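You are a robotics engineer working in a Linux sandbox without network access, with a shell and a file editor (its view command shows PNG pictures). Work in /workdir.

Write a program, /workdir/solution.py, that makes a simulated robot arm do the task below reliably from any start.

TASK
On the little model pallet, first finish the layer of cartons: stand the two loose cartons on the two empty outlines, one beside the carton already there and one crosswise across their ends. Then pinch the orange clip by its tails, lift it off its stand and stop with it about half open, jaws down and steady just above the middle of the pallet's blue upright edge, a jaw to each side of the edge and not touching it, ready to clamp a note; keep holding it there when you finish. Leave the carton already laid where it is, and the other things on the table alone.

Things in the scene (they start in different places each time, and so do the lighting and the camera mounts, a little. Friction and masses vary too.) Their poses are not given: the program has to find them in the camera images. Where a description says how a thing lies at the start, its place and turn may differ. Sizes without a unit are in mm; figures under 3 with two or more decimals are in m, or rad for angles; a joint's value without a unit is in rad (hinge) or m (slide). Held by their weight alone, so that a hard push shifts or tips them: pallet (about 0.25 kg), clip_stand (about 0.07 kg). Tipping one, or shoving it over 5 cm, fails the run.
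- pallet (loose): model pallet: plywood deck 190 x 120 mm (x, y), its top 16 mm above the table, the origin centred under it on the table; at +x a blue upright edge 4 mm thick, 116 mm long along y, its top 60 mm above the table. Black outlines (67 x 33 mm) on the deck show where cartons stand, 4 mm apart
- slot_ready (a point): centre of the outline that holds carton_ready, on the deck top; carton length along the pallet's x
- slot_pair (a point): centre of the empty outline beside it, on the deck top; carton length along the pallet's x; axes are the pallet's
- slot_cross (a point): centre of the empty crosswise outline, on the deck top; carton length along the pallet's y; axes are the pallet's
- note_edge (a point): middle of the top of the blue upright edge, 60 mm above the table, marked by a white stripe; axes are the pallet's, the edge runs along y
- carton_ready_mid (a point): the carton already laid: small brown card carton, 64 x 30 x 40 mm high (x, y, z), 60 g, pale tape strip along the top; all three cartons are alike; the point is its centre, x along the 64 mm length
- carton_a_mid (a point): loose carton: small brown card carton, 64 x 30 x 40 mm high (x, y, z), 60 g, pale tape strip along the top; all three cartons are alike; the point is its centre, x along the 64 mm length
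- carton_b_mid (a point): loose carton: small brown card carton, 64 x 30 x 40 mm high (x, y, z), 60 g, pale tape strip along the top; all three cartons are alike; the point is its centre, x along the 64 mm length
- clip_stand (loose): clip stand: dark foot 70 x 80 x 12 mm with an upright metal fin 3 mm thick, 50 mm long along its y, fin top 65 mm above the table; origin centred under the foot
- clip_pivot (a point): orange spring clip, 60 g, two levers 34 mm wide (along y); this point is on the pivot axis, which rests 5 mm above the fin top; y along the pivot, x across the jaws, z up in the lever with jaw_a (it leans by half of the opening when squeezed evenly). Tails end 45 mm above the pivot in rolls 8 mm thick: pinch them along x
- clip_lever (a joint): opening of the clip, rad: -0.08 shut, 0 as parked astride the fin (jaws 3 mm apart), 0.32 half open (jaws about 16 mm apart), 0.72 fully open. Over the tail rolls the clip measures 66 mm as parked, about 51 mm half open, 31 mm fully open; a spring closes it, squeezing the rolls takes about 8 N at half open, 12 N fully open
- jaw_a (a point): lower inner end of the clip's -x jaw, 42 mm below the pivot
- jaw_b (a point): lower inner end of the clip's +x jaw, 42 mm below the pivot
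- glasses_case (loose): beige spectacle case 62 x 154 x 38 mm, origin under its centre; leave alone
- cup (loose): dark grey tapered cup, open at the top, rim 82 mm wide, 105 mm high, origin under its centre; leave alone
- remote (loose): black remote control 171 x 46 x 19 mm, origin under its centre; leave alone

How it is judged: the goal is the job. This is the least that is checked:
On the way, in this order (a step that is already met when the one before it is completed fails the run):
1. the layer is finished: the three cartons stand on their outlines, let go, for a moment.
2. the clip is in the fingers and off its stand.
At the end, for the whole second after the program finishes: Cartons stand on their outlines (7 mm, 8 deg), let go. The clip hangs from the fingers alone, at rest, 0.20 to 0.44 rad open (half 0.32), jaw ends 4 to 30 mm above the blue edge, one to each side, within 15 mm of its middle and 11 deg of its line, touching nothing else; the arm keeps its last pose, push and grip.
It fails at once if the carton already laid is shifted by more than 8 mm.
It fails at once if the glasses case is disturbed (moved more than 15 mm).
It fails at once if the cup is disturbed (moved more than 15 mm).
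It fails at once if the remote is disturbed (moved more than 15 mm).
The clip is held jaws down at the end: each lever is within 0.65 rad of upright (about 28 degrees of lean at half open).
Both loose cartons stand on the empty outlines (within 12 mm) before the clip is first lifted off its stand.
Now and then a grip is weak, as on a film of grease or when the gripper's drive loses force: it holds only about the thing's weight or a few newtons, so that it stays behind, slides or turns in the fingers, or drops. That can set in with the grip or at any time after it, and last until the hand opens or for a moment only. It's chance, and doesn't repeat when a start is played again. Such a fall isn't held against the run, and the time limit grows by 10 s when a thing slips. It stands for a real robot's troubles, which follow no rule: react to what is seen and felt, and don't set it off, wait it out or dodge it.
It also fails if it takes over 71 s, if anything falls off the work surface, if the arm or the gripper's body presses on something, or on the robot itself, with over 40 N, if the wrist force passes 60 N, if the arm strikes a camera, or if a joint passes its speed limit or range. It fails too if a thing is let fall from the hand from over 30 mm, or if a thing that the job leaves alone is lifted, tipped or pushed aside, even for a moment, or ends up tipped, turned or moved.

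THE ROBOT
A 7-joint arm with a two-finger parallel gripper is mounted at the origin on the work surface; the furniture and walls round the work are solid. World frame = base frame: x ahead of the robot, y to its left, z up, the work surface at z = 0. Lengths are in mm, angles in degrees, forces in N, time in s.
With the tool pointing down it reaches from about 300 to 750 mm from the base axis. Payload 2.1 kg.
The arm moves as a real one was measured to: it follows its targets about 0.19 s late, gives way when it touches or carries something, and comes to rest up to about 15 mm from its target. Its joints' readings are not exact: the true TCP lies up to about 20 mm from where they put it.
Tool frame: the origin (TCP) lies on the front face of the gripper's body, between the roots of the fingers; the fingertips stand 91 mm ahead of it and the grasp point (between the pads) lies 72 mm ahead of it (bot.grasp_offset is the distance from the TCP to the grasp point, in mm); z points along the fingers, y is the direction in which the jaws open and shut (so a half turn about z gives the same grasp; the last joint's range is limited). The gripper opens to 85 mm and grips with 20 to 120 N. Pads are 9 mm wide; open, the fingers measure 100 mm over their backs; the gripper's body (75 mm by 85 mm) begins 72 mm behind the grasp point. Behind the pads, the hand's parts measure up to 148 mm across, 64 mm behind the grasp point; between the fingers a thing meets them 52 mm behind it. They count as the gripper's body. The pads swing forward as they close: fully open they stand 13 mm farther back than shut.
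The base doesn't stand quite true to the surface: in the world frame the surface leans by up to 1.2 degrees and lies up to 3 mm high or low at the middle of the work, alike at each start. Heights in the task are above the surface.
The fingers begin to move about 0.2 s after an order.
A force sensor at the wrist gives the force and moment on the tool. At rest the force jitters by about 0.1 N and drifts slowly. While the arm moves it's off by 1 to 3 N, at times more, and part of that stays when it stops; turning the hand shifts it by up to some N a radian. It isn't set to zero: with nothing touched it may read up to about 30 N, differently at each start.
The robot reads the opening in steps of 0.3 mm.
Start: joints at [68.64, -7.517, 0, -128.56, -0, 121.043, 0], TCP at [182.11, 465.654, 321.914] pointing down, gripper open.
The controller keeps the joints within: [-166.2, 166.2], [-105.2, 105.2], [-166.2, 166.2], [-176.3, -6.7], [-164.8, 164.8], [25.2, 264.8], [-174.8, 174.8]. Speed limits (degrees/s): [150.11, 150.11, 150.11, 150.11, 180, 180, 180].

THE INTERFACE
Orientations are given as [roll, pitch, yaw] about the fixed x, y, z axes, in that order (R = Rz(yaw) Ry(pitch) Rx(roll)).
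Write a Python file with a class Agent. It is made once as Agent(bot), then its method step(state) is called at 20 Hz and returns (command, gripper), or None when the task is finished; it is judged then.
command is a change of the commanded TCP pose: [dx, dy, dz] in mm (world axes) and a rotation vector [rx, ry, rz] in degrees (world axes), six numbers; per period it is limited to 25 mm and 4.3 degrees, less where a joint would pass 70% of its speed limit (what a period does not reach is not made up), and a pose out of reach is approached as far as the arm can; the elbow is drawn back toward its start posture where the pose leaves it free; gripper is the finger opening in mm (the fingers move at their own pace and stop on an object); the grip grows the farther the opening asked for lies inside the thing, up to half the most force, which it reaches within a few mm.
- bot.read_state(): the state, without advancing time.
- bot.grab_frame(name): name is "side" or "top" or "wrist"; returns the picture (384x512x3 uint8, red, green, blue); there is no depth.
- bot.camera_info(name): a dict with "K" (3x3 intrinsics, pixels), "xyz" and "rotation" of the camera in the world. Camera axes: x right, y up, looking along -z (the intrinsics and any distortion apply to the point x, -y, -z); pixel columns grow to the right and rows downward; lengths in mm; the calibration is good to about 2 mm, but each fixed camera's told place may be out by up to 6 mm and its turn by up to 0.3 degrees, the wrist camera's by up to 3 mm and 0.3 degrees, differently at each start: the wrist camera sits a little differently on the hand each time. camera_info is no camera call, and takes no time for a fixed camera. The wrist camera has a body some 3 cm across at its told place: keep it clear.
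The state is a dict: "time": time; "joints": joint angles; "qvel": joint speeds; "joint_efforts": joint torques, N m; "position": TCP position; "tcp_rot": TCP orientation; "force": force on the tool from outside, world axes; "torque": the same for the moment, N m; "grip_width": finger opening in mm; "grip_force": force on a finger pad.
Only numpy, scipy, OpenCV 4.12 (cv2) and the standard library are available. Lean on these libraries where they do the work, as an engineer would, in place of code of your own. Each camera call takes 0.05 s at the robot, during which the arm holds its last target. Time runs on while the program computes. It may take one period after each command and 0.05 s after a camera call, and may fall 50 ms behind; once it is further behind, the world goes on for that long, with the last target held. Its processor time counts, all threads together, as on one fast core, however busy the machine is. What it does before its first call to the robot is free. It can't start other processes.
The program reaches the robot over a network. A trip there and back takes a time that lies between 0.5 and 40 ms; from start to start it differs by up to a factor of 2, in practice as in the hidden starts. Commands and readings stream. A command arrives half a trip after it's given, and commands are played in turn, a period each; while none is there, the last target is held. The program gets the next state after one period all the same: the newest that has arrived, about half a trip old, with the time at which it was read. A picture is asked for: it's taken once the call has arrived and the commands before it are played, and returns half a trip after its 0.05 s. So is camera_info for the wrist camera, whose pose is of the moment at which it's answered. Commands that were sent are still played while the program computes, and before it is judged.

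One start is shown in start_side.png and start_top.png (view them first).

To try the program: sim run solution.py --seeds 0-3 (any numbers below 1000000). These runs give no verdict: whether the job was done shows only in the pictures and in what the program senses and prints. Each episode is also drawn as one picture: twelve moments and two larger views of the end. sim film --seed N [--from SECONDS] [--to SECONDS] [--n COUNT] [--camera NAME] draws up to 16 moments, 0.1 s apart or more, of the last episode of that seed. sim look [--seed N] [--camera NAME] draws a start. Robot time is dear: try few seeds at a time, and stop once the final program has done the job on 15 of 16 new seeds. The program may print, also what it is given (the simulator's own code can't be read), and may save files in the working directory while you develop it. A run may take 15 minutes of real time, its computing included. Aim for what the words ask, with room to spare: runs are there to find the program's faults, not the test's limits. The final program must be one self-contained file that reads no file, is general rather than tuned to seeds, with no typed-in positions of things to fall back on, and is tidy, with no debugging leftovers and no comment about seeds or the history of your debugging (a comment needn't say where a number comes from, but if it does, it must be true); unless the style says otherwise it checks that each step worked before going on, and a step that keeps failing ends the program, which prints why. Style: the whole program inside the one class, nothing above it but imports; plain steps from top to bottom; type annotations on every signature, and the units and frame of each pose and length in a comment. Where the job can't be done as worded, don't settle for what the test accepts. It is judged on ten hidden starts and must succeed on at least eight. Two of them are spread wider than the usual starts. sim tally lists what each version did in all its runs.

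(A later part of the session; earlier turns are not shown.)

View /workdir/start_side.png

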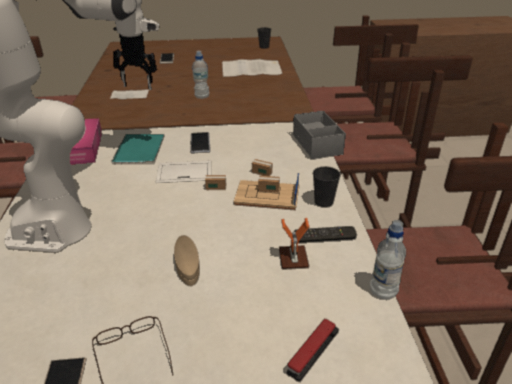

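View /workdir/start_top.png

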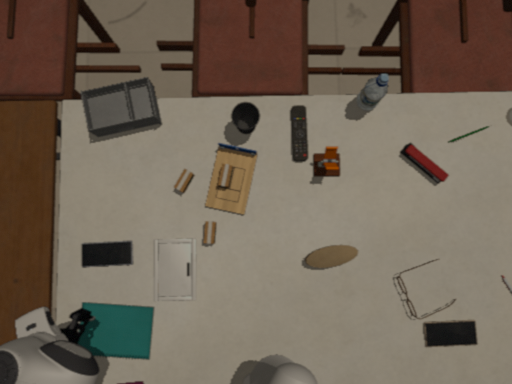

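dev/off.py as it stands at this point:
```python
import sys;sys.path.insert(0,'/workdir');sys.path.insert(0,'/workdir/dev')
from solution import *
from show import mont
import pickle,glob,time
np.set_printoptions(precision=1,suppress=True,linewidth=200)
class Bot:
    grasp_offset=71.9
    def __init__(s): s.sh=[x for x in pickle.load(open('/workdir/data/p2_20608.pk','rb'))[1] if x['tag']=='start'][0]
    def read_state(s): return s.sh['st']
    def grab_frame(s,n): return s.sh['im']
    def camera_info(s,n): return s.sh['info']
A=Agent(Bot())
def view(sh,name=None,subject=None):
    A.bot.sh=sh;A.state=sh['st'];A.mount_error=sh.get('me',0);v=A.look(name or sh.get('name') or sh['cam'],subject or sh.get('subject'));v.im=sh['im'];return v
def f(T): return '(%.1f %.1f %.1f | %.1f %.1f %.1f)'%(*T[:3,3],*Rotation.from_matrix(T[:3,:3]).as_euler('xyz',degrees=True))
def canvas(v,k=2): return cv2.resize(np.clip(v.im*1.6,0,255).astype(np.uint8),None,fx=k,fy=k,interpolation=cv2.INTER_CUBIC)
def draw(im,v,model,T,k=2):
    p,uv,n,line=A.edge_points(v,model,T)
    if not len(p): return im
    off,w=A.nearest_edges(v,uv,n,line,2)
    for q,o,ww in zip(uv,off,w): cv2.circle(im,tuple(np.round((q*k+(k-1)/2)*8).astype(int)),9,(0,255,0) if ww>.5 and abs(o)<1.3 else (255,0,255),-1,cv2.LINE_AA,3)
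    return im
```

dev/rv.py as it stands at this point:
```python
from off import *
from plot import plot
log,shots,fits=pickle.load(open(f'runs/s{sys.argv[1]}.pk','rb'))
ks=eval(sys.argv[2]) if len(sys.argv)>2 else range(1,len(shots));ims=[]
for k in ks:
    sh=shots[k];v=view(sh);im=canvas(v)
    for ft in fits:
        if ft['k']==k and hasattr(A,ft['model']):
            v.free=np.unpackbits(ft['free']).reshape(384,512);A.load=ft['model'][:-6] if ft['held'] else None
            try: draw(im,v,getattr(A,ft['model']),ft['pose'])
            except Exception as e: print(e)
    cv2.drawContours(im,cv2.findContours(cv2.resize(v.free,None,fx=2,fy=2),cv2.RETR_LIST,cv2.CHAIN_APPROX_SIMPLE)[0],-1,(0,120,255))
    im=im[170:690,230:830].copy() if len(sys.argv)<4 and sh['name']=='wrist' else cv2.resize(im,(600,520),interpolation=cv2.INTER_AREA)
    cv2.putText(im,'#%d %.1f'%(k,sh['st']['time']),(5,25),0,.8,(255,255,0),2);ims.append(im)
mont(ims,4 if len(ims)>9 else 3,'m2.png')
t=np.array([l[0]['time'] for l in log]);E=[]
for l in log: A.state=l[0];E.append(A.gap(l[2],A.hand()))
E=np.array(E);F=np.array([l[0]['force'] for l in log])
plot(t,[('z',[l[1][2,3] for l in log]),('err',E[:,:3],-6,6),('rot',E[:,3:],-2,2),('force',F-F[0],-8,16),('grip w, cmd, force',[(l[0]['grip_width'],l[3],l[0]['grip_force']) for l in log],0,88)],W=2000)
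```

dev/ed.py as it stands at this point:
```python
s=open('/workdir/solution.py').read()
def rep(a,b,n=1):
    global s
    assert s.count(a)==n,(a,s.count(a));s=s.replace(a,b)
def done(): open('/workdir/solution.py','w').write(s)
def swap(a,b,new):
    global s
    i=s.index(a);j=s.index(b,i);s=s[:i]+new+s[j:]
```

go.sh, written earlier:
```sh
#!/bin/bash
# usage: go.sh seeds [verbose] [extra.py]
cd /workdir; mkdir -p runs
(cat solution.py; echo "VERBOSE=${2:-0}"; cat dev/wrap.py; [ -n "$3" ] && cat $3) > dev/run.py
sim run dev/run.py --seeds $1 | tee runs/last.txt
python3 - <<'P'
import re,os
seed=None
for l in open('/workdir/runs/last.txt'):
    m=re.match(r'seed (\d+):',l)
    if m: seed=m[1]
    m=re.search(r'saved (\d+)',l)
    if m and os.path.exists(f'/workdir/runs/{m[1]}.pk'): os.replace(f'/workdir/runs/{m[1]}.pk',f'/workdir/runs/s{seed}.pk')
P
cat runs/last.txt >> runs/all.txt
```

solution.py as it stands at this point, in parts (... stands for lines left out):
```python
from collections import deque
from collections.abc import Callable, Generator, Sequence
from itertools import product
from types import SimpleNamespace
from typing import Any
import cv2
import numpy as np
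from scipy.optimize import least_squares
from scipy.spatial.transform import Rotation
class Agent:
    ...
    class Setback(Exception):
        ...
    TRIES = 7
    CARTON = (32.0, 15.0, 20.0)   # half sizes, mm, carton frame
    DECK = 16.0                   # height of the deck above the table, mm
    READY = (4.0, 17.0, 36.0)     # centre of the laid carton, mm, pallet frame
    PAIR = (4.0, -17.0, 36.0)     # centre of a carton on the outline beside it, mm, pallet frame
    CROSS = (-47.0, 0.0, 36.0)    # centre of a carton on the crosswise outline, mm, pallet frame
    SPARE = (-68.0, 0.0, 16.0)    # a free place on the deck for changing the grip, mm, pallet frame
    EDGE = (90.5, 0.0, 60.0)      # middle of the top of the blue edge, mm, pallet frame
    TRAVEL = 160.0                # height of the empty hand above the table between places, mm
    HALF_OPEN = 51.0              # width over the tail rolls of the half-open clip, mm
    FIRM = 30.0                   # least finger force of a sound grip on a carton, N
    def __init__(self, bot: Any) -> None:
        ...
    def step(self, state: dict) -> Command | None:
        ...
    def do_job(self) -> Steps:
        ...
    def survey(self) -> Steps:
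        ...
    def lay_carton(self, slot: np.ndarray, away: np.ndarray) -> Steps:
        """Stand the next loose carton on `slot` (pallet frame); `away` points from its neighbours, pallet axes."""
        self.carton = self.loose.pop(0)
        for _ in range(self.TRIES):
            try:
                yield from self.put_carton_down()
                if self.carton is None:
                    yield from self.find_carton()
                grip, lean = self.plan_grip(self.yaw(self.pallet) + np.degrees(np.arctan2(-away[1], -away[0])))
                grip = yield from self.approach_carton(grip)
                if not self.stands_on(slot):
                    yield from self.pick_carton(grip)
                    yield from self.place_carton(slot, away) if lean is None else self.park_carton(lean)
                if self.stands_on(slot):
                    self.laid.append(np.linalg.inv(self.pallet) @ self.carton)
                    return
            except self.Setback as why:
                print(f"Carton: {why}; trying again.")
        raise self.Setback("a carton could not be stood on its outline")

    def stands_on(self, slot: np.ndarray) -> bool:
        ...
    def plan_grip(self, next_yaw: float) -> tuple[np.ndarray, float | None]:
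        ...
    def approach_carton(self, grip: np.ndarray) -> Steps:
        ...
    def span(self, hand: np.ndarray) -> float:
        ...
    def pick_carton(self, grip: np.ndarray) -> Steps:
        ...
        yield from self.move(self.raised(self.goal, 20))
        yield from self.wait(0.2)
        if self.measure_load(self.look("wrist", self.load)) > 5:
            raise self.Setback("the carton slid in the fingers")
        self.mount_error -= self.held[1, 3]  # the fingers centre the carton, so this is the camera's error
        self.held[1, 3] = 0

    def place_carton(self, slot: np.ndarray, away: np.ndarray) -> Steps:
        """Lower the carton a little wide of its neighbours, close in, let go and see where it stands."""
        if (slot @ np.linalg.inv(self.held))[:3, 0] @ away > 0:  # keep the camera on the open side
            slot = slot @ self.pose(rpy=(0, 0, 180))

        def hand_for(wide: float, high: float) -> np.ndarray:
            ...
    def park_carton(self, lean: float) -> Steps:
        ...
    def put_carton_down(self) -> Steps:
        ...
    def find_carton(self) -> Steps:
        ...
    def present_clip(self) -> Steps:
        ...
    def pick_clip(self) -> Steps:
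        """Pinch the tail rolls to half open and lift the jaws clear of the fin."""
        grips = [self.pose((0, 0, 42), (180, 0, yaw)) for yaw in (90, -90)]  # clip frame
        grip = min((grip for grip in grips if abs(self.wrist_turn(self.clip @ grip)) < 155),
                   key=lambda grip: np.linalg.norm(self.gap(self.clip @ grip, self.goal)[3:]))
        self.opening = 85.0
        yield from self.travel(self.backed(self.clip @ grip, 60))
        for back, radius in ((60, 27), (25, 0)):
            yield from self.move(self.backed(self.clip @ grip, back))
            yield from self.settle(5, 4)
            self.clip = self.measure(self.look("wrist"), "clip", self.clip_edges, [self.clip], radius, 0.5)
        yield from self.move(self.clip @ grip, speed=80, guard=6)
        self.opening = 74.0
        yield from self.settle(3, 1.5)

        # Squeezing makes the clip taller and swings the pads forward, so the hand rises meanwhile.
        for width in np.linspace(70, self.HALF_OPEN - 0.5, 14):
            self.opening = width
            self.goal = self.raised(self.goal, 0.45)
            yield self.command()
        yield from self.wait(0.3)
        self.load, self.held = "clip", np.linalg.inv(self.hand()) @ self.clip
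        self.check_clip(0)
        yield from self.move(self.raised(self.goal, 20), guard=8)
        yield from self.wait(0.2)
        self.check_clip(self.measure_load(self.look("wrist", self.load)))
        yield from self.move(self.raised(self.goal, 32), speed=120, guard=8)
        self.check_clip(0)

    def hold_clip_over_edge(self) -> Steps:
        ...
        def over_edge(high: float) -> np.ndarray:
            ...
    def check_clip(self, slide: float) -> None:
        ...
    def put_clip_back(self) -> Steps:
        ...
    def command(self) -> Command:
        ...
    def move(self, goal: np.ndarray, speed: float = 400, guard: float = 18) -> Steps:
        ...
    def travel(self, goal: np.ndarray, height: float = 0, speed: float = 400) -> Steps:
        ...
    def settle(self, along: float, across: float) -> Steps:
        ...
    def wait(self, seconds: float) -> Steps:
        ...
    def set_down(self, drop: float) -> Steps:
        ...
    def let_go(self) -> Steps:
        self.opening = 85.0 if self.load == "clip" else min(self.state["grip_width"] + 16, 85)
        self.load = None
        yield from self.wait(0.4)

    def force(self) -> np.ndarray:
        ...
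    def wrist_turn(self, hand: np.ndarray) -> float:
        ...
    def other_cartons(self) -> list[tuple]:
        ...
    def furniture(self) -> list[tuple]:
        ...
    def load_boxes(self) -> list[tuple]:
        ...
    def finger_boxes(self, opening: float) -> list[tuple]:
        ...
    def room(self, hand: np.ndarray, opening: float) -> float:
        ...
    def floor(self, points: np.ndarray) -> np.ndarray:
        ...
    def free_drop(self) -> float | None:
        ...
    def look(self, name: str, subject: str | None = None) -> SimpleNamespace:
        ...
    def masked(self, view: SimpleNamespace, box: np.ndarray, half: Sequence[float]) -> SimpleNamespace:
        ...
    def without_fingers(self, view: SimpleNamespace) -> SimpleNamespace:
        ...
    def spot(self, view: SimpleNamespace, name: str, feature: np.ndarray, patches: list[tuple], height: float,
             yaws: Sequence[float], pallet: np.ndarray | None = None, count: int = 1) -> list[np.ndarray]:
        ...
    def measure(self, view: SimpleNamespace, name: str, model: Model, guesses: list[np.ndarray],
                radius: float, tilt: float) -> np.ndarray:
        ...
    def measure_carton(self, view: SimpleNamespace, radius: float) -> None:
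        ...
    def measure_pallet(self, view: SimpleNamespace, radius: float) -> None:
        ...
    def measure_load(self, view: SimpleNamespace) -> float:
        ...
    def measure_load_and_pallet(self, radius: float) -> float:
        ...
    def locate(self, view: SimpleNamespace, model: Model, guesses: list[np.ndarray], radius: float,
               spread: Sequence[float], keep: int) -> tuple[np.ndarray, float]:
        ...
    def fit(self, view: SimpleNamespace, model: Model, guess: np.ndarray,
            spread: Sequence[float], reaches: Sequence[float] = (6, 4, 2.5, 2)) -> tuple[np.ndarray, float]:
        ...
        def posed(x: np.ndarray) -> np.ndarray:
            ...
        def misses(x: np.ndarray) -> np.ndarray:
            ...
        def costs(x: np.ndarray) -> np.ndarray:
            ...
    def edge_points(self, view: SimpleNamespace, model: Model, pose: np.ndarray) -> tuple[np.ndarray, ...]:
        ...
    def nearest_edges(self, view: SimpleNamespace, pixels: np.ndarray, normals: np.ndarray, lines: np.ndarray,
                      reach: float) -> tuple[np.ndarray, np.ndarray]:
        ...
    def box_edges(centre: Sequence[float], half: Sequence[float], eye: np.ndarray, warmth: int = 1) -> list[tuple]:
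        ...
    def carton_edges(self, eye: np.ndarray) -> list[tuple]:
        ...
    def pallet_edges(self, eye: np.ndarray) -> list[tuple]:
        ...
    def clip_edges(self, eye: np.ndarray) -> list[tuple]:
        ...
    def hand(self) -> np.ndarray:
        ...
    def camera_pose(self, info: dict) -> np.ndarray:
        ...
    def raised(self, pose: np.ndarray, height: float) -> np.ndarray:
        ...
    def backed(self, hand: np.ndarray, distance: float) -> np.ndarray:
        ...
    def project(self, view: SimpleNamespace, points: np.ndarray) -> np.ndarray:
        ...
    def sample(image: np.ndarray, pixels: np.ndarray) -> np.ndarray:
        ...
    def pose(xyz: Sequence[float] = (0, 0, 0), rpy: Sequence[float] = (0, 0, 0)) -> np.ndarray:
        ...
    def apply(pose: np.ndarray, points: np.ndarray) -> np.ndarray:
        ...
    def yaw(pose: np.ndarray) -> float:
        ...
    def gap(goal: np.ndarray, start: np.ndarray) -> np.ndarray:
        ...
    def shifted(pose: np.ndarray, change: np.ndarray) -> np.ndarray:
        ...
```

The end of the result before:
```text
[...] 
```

```bash
cd /workdir; cat > dev/sum.py <<'E'
from off import *
for s in sys.argv[1:]:
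    log,shots,fits=pickle.load(open(f'runs/s{s}.pk','rb'));o=[];pal=None;fin=None
    for i,q in enumerate(fits):
        if q['model']=='pallet_edges': pal=q['pose'];pk=q['k']
        if q['model']=='carton_edges' and not q['held'] and pk==q['k']:
            T=np.linalg.inv(pal)@q['pose'];c=min((A.PAIR,A.CROSS),key=lambda c:np.linalg.norm(T[:3,3]-c));o.append('%s %.1fdeg'%((T[:3,3]-c)[:2],(A.yaw(T)+45)%90-45))
        if q['model']=='clip_edges' and q['held']:
            if fin is None:
                sh=shots[q['k']];H=A.camera_pose(sh['info'])@np.linalg.inv(sh['mount']);first=A.gap(np.linalg.inv(H)@q['pose'],sh['held'])
            fin=q['pose']
    if fin is not None:
        T=np.linalg.inv(pal)@fin@A.pose((0,0,-41.5));o.append('jaws %s %.1fdeg w %.1f first %s'%(T[:3,3]-A.EDGE,(A.yaw(T)+90)%180-90,log[-1][0]['grip_width'],first))
    print(s,'t=%.1f'%log[-1][0]['time'],' | '.join(o),'minscore %.2f'%min(q['score'] for q in fits))
E
python3 dev/sum.py 7 8 9 10; python3 dev/rv.py 8 "[12,13,14,15,16,17]"
```

View /workdir/m2.png

View /workdir/m.png

```text
7 t=39.7 [ 0.2 -0.5] 0.2deg | [0.5 0.2] -0.4deg | jaws [-1.  -0.4 17.8] -0.3deg w 50.7 first [-0.3  4.2 -3.1 -0.9  2.6 -0.2] minscore 0.78
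8 t=38.6 [-0.5  0.1] -0.6deg | [2.2 0.7] -0.2deg | jaws [-0.3 -2.  17.5] -0.4deg w 50.7 first [-2.4  3.7 -2.9 -0.   1.7 -0.6] minscore 0.83
9 t=38.3 [-0.7 -0.5] -0.2deg | [0.5 0.8] 0.4deg | jaws [-1.3 -4.7 18.4] -0.5deg w 50.7 first [ 0.8  3.4 -2.1 -0.5  1.2  0.1] minscore 0.69
10 t=42.1 [ 0.1 -0.2] -0.2deg | [-0.5  0.1] 0.0deg | jaws [-1.9 -1.5 17.5] -0.2deg w 50.7 first [ 0.6 -3.5 -2.9  0.8  2.9  0.1] minscore 0.82
```

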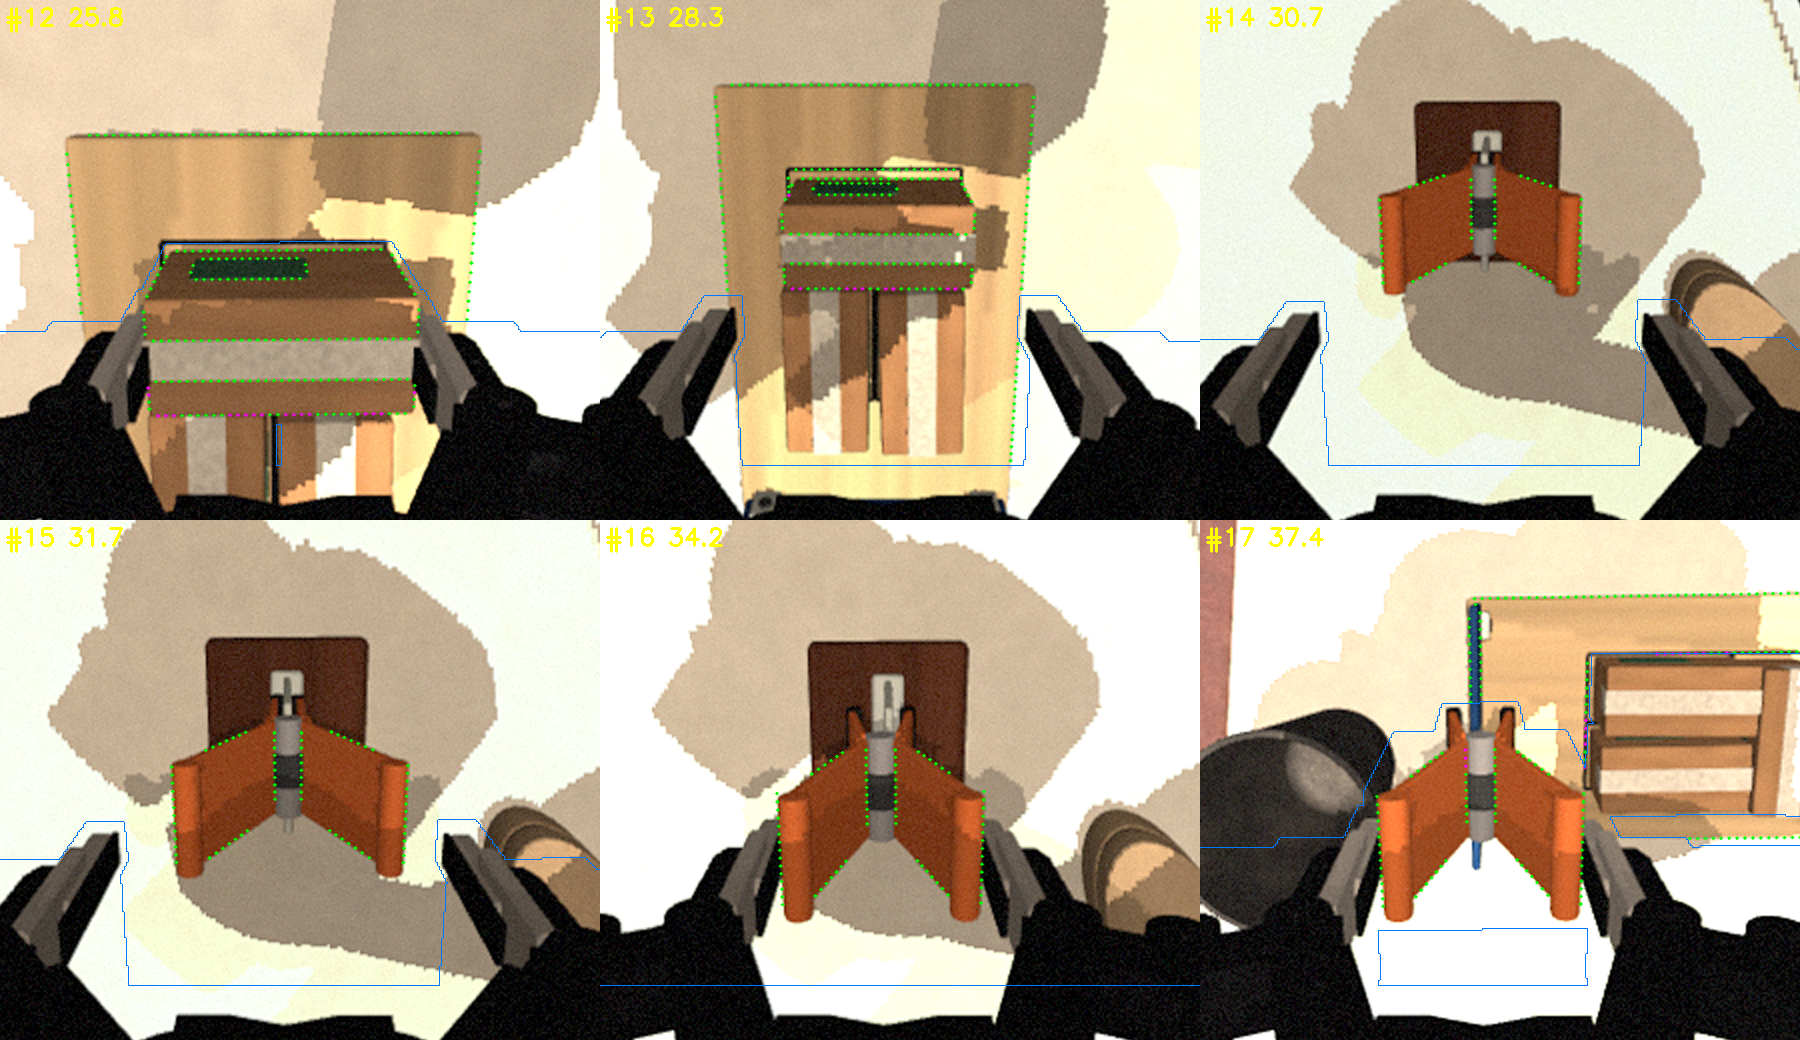

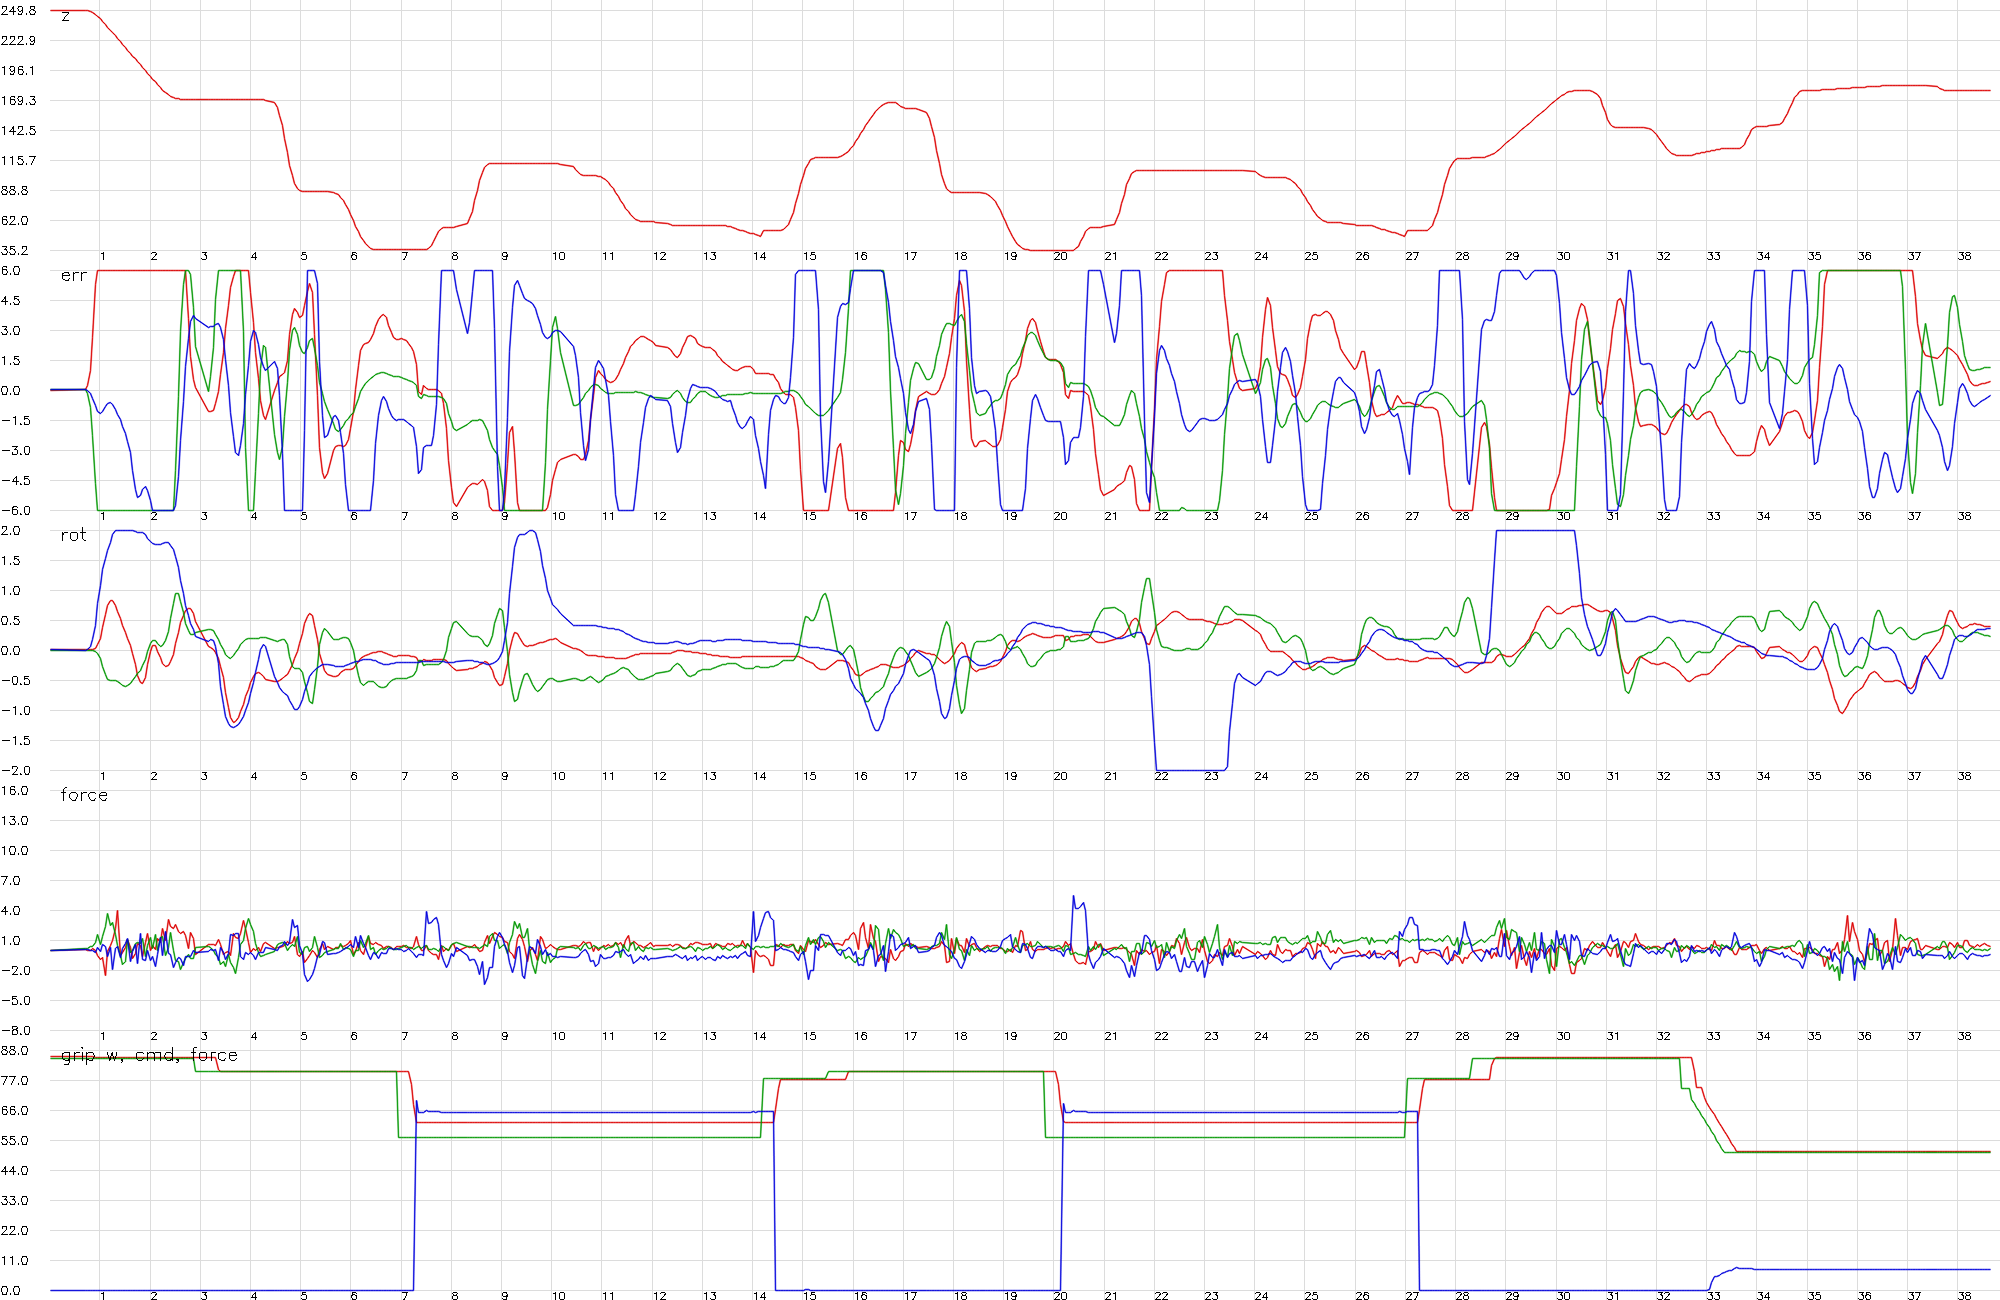

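```bash
cd /workdir; python3 - <<'E'
import sys;sys.path.insert(0,'dev')
from ed import *
rep('''        # Squeezing makes the clip taller and swings the pads forward, so the hand rises meanwhile.
''','''        # Squeezing makes the clip taller and swings the pads forward, by 6 mm in all, so the hand rises meanwhile.
        self.held = self.pose((0, 0, 6)) @ np.linalg.inv(self.hand()) @ self.clip
''')
rep('''        self.load, self.held = "clip", np.linalg.inv(self.hand()) @ self.clip
''','''        self.load = "clip"
''')
rep("self.raised(self.goal, 0.45)","self.raised(self.goal, 0.4)")
rep('min(self.state["grip_width"] + 16, 85)','min(self.state["grip_width"] + 22, 85)')
done()
E
cat > dev/inj_t.py <<'E'
_W=Agent
class Agent(_W):
    fired=0;active=False
    def alter(s,r):
        w=s.where()
        if not s.fired and s.load=='carton' and 'place_carton' in w and len(s.laid)==NTH:
            p=s.apply(np.linalg.inv(s.pallet),s.hand()[:3,3])
            if p[1]<YAT and p[2]>80: s.fired=1;s.active=True;print('%5.1f INJECT'%s.state['time'],p.round())
        if s.active and s.load is None: s.active=False
        return (r[0],68.) if s.active else r
    def present_clip(s):
        return
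        yield
E
(echo "NTH=1;YAT=190"; cat dev/inj_t.py) > dev/inj.py; dev/go.sh 7 1 dev/inj.py
```

```text
seed 7: ran (38.63 s, 1.96 s of it while the program computed)
  peaks (forces smoothed over 0.04 s; joint_speed as a share of its limit): {'wrist_N': 11.24, 'joint_speed': 0.47}
  printed:
      2.7 #1 pallet 0.92 (582.0 71.4 9.4 | -0.2 -1.4 -10.1)
      2.7 #1 pallet 0.96 (582.1 71.3 9.9 | -0.3 -2.1 -10.1)
      2.7 plan (513.8 226.6 31.6 | 179.3 -2.1 0.0) None room 18.0
      5.0 #2 carton 1.00 (515.6 229.0 27.9 | 0.6 -0.0 -89.8)
      6.2 #3 carton 1.00 (514.1 229.8 29.6 | 0.4 0.3 -89.6)
      8.6 #4 carton 1.00 inhand (0.5 0.4 7.7 | -179.8 -0.6 89.6)
      9.2 INJECT [-89. 148.  80.]
    Carton: the carton slipped out of the fingers; trying again.
     10.7 #5 carton 0.96 (524.0 239.9 30.0 | -2.9 0.6 91.1)
     10.7 plan (523.7 240.0 36.0 | 179.4 -2.9 1.1) None room 22.1
     11.8 #6 carton 0.99 (523.5 240.6 28.8 | 0.6 -0.4 -89.2)
     12.9 #7 carton 1.00 (521.7 241.8 29.8 | 0.5 0.2 -88.8)
     15.3 #8 carton 1.00 inhand (0.0 -0.0 7.9 | -180.0 -0.8 89.9)
     18.1 #9 carton 0.92 inhand (0.0 -0.2 7.9 | -180.0 -0.9 89.8) onpal (0.4 -20.2 93.8 | 0.4 0.7 -0.2)
     18.1 #9 pallet 0.99 (580.9 70.8 9.4 | -0.4 -2.3 -10.0)
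     20.1 #10 carton 0.80 inhand (-0.0 -0.1 7.6 | -179.8 -0.4 90.1) onpal (2.4 -18.2 43.3 | 0.7 -0.0 -0.2)
     20.1 #10 pallet 0.98 (580.1 71.1 9.4 | -0.2 -2.4 -10.1)
     23.4 #11 pallet 0.98 (578.7 70.4 7.4 | -0.3 -1.5 -10.1)
     23.4 #11 carton 0.79 (577.5 52.8 42.5 | -0.8 -0.4 -10.1) onpal (2.8 -17.7 34.9 | -0.4 1.1 -0.0)
     23.4 plan (466.3 336.6 28.5 | -179.2 -2.0 -40.0) None room 18.5
     26.2 #12 carton 1.00 (468.7 339.9 30.0 | 0.3 -1.3 45.6)
     27.4 #13 carton 1.00 (466.9 340.2 31.3 | 0.3 -1.3 45.7)
     29.8 #14 carton 1.00 inhand (-1.6 0.1 7.8 | -179.5 0.3 -89.4)
     32.2 #15 carton 0.93 inhand (-1.8 -0.0 7.6 | -179.4 0.1 -89.3) onpal (-52.7 3.5 92.5 | 0.7 0.0 89.3)
     32.2 #15 pallet 0.99 (583.4 70.5 11.2 | -0.2 -2.8 -9.9)
     34.6 #16 carton 0.89 inhand (-2.0 0.0 7.3 | -179.0 0.1 -89.2) onpal (-51.0 -0.5 44.0 | 0.6 0.0 89.4)
     34.6 #16 pallet 1.00 (583.3 70.9 10.8 | -0.2 -1.7 -9.9)
     37.2 #17 pallet 0.99 (580.5 69.6 7.4 | -0.3 -1.5 -9.9)
     37.2 #17 carton 0.87 (534.3 77.7 42.5 | -0.1 -0.2 79.6) onpal (-45.9 -0.2 36.3 | 1.4 -0.5 89.5)
    Done: the layer is finished and the clip is held over the blue edge.
    saved 41554
seed 7 drawn, picture: /workdir/pics/film_20_7.png
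1 run
```

```bash
cd /workdir; cat >> dev/inj_t.py <<'E'
    def lay_carton(s,*a):
        if len(s.laid)<=NTH: yield from super().lay_carton(*a)
E
sed -i 's/p\[2\]>80/p[2]>90/' dev/inj_t.py
(echo "NTH=1;YAT=170"; cat dev/inj_t.py) > dev/inj.py; dev/go.sh 13 1 dev/inj.py; (echo "NTH=1;YAT=130"; cat dev/inj_t.py) > dev/inj.py; dev/go.sh 12 1 dev/inj.py; (echo "NTH=1;YAT=70"; cat dev/inj_t.py) > dev/inj.py; dev/go.sh 14 1 dev/inj.py
```

```text
seed 13: ran (24.43 s, 1.51 s of it while the program computed)
  peaks (forces smoothed over 0.04 s; joint_speed as a share of its limit): {'wrist_N': 12.05, 'joint_speed': 0.45}
  printed:
      2.8 #1 pallet 0.95 (486.9 -21.9 8.0 | -0.1 -1.1 -9.0)
      2.8 #1 pallet 0.96 (487.0 -21.9 8.2 | -0.1 -1.4 -9.0)
      2.8 plan (501.4 300.8 32.6 | 179.2 -1.2 20.0) None room 17.6
      5.0 #2 carton 1.00 (502.0 308.6 31.4 | 0.1 0.2 -66.8)
      6.2 #3 carton 1.00 (500.9 308.6 32.0 | 0.1 0.6 -66.6)
      8.6 #4 carton 1.00 inhand (-0.0 -2.0 7.8 | -179.6 -0.5 89.7)
     10.4 INJECT [-14. 164. 100.]
    Carton: the carton slipped out of the fingers; trying again.
     11.8 #5 carton 1.00 (491.0 73.9 28.1 | -0.7 -0.8 -1.5) onpal (-10.6 95.2 20.3 | -0.4 0.6 7.5)
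     11.8 plan (490.9 74.0 34.0 | 179.2 0.7 88.5) None room 17.8
     13.2 #6 carton 0.99 (490.9 73.6 28.1 | -0.6 -0.7 -1.5) onpal (-10.6 94.9 20.3 | -0.3 0.7 7.6)
     14.3 #7 carton 1.00 (490.1 75.4 28.5 | -0.7 -0.6 -1.3) onpal (-11.7 96.5 20.8 | -0.4 0.8 7.7)
     16.7 #8 carton 1.00 inhand (1.3 0.0 8.2 | -179.9 0.1 89.7) onpal (-6.7 99.6 35.9 | -0.1 0.2 7.8)
     18.6 #9 carton 0.76 inhand (1.2 -0.0 8.0 | -180.0 -0.1 89.6) onpal (6.2 -23.7 92.5 | -0.5 0.7 0.1)
     18.6 #9 pallet 0.98 (488.5 -23.9 8.9 | -0.3 -2.0 -9.1)
     20.5 #10 carton 0.78 inhand (1.0 -0.1 8.0 | 179.5 -0.2 89.5) onpal (2.6 -19.2 43.0 | -0.8 0.4 0.4)
     20.5 #10 pallet 0.98 (488.2 -23.0 9.0 | -0.3 -2.1 -9.1)
     23.0 #11 pallet 0.98 (486.2 -24.0 6.9 | -0.5 -1.5 -9.0)
     23.0 #11 carton 0.73 (486.5 -40.8 41.9 | -1.4 -0.4 -9.7) onpal (3.8 -16.8 34.7 | -1.0 1.1 -0.7)
    Done: the layer is finished and the clip is held over the blue edge.
    saved 41470
seed 13 drawn, picture: /workdir/pics/film_21_13.png
1 run
seed 12: stopped at 41.39 s: the arm or the gripper's body pressed on something with over 40 N (41.39 s, 3.52 s of it while the program computed)
  peaks (forces smoothed over 0.04 s; joint_speed as a share of its limit): {'wrist_N': 8.82, 'joint_speed': 0.71}
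  printed:
      2.8 #1 pallet 0.84 (482.5 -24.9 8.2 | 0.2 -1.0 -11.8)
      2.8 #1 pallet 0.92 (482.5 -25.0 8.4 | 0.1 -1.4 -11.9)
      2.8 plan (599.4 237.6 36.5 | 178.9 -0.8 50.0) None room 16.0
      4.5 #2 carton 1.00 (602.1 240.6 31.8 | -0.5 0.6 143.9)
      5.7 #3 carton 1.00 (599.2 242.3 31.0 | -0.3 -0.0 144.3)
      8.1 #4 carton 1.00 inhand (0.6 0.0 7.0 | 179.8 -0.8 -90.2)
      9.8 INJECT [ 38. 122.  97.]
    Carton: the carton slipped out of the fingers; trying again.
     11.2 #5 carton 1.00 (535.0 61.3 28.7 | 178.6 0.8 160.1) onpal (34.0 95.3 19.2 | 178.9 -0.5 172.0)
     11.2 plan (536.3 64.9 33.3 | 178.9 40.0 69.4) 50 room 14.4
     13.7 #6 carton 0.84 (535.7 64.3 28.2 | -178.0 1.2 160.6) onpal (34.1 98.3 18.7 | -177.7 -0.2 172.4)
     14.9 #7 carton 0.83 (534.9 64.2 29.1 | -178.2 1.4 160.5) onpal (33.4 98.1 19.6 | -177.9 0.1 172.4)
    Carton: the grip has gone weak; trying again.
     17.7 plan (535.7 66.5 34.0 | 178.3 40.0 69.5) 50 room 15.6
     18.7 #8 carton 0.85 (535.6 64.7 29.1 | -178.9 0.5 160.1) onpal (33.9 98.7 19.6 | -178.6 -0.8 172.0)
     21.2 #9 carton 0.77 inhand (0.1 0.2 6.7 | -41.3 -1.2 -88.5) onpal (38.0 100.2 35.7 | 179.8 1.7 171.3)
     27.1 plan (428.7 -1.1 42.6 | -180.0 40.0 -6.9) 48.64167347184528 room 10.5
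     31.4 #10 carton 0.80 (427.5 -6.8 39.1 | 92.4 0.2 83.3) onpal (-56.9 6.5 32.0 | 93.7 0.2 95.2)
     33.6 #11 carton 0.53 (417.0 -4.5 44.1 | 94.7 1.1 69.8) onpal (-67.5 6.6 37.3 | 96.0 1.4 81.7)
    Carton: the carton is not where it was expected; trying again.
     36.0 #12 carton 0.84 (418.6 0.6 39.4 | 93.4 -1.7 69.2) onpal (-67.1 11.9 32.5 | 94.7 -1.3 81.0)
     36.0 #12 carton 0.71 (424.6 11.7 37.9 | 121.3 -11.5 -115.1) onpal (-63.5 24.1 30.9 | 119.9 -11.9 -103.0)
     36.0 #12 carton 0.44 (409.7 -42.6 42.7 | 179.8 -0.1 -12.5) onpal (-66.8 -32.1 35.9 | 179.6 1.2 -0.6)
     36.0 #12 carton 0.52 (415.8 -8.1 40.8 | -120.7 -2.8 69.1) onpal (-68.0 2.8 33.9 | -119.4 -2.5 81.0)
     36.0 #12 carton 0.84 (418.6 0.5 39.4 | 93.4 -1.4 69.1) onpal (-67.1 11.8 32.5 | 94.7 -1.1 80.9)
     36.0 #12 carton 0.93 (418.9 0.0 41.0 | -120.5 -0.4 68.7) onpal (-66.7 11.4 34.1 | -119.2 -0.0 80.6)
     36.0 plan (415.3 1.4 45.6 | 179.5 40.0 158.4) 50 room 13.7
seed 12 drawn, picture: /workdir/pics/film_22_12.png
1 run
seed 14: ran (62.93 s, 3.6 s of it while the program computed)
  peaks (forces smoothed over 0.04 s; joint_speed as a share of its limit): {'wrist_N': 29.01, 'joint_speed': 0.71}
  printed:
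      2.8 #1 pallet 0.94 (526.4 51.7 8.3 | 0.2 -1.4 -12.3)
      2.8 #1 pallet 0.97 (526.4 51.7 8.6 | 0.1 -1.8 -12.3)
      2.8 plan (560.6 206.8 34.8 | 178.2 -0.3 70.0) None room 18.0
      4.3 #2 carton 0.98 (560.1 212.6 28.5 | 0.1 -1.4 -20.1)
      5.6 #3 carton 1.00 (558.4 213.1 29.6 | -0.1 -0.7 -19.8)
      8.0 #4 carton 1.00 inhand (0.7 -1.1 8.3 | -180.0 0.4 89.6)
      9.4 INJECT [12. 67. 98.]
    Carton: the carton slipped out of the fingers; trying again.
     10.8 #5 carton 0.51 (537.4 9.2 38.7 | -91.6 -1.5 24.7) onpal (20.8 -39.1 29.6 | -90.6 0.1 37.0)
     10.8 #5 carton 0.73 (538.3 7.1 40.0 | 109.0 -1.4 24.7) onpal (22.1 -41.0 30.8 | 110.1 0.1 37.1)
     10.8 #5 carton 0.57 (556.1 12.4 30.7 | -98.6 5.2 -155.5) onpal (38.0 -32.0 21.0 | -99.6 3.7 -143.2)
     10.8 #5 carton 0.44 (551.3 13.5 42.7 | -110.8 -4.9 -155.4) onpal (33.5 -31.9 33.1 | -111.8 -6.4 -142.9)
     10.8 #5 carton 0.42 (455.7 37.1 29.0 | -99.5 0.3 77.9) onpal (-65.3 -29.3 22.6 | -97.7 0.4 90.3)
     10.8 #5 carton 0.48 (469.2 26.9 50.6 | -121.6 17.9 -12.4) onpal (-49.2 -36.4 43.7 | -121.7 19.7 -0.1)
     10.8 plan (539.2 4.7 45.4 | -178.4 25.0 -64.6) 55 room 4.1
     15.7 #6 carton 0.91 (535.4 -0.7 31.2 | 105.2 -0.6 24.3) onpal (20.7 -49.2 22.1 | 106.2 1.0 36.7)
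     16.9 #7 carton 0.76 (535.9 -0.2 34.2 | 102.0 -0.8 23.6) onpal (21.1 -48.6 25.0 | 103.0 0.8 36.0)
     19.3 #8 carton 0.71 inhand (0.6 0.2 6.6 | -97.1 -0.4 -91.1) onpal (26.4 -47.9 41.5 | 101.7 0.3 36.9)
     25.1 plan (467.6 47.0 48.8 | -179.7 -1.8 -19.5) None room 16.0
     28.4 #9 carton 0.70 (463.5 49.4 44.4 | -0.1 -0.6 69.1) onpal (-59.8 -15.6 37.7 | 1.7 -0.3 81.4)
     30.6 #10 carton 0.76 (463.7 50.2 43.9 | 0.2 -0.6 68.5) onpal (-59.8 -14.8 37.3 | 2.0 -0.2 80.9)
    Carton: the hand met something; trying again.
     31.6 plan (463.7 50.1 49.9 | -179.4 0.2 -21.5) None room 17.0
     33.4 #11 carton 0.77 (463.9 49.8 43.5 | 0.2 -0.8 68.3) onpal (-59.5 -15.1 36.9 | 2.0 -0.4 80.6)
     37.1 slide 4.3
     37.1 #12 carton 0.80 inhand (-2.0 -0.2 -5.1 | -178.2 0.9 -92.1) onpal (-57.3 -21.8 42.9 | 2.5 0.3 79.4)
     41.0 #13 carton 0.80 inhand (-2.1 -0.1 -5.2 | -178.2 0.8 -92.0) onpal (3.6 -22.1 71.4 | -3.7 4.2 176.7)
     41.0 #13 pallet 0.97 (530.1 49.2 8.7 | 0.1 -1.7 -12.1)
    Carton: the hand met something; trying again.
     44.2 plan (525.8 29.5 50.7 | 178.2 -0.2 74.9) None room 15.3
     46.1 #14 carton 0.81 (530.1 29.2 44.4 | 0.2 1.3 160.0) onpal (5.3 -19.4 35.6 | 0.6 -0.4 172.1)
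    Carton: the fingers did not close firmly on the carton; trying again.
     49.9 plan (530.0 29.3 50.4 | 178.7 0.2 70.0) None room 10.8
     51.8 #15 carton 0.79 (537.0 30.0 44.0 | 0.3 1.0 156.9) onpal (11.9 -17.3 35.0 | 0.8 -0.7 169.0)
    Carton: the fingers did not close firmly on the carton; trying again.
     55.6 plan (536.9 30.0 50.0 | 179.0 0.3 66.9) None room 5.6
     57.5 #16 carton 0.81 (544.2 31.1 44.2 | 0.4 1.1 154.1) onpal (18.7 -14.7 34.9 | 0.9 -0.6 166.2)
     61.4 slide 5.7
     61.4 #17 carton 0.85 inhand (2.8 -0.1 -2.7 | 179.9 0.2 -90.1) onpal (24.3 -10.6 39.3 | 0.8 -0.2 163.5)
    Carton: the carton slid in the fingers; trying again.
    Stopped: a carton could not be stood on its outline.
    saved 39059
seed 14 drawn, picture: /workdir/pics/film_23_14.png
1 run
```

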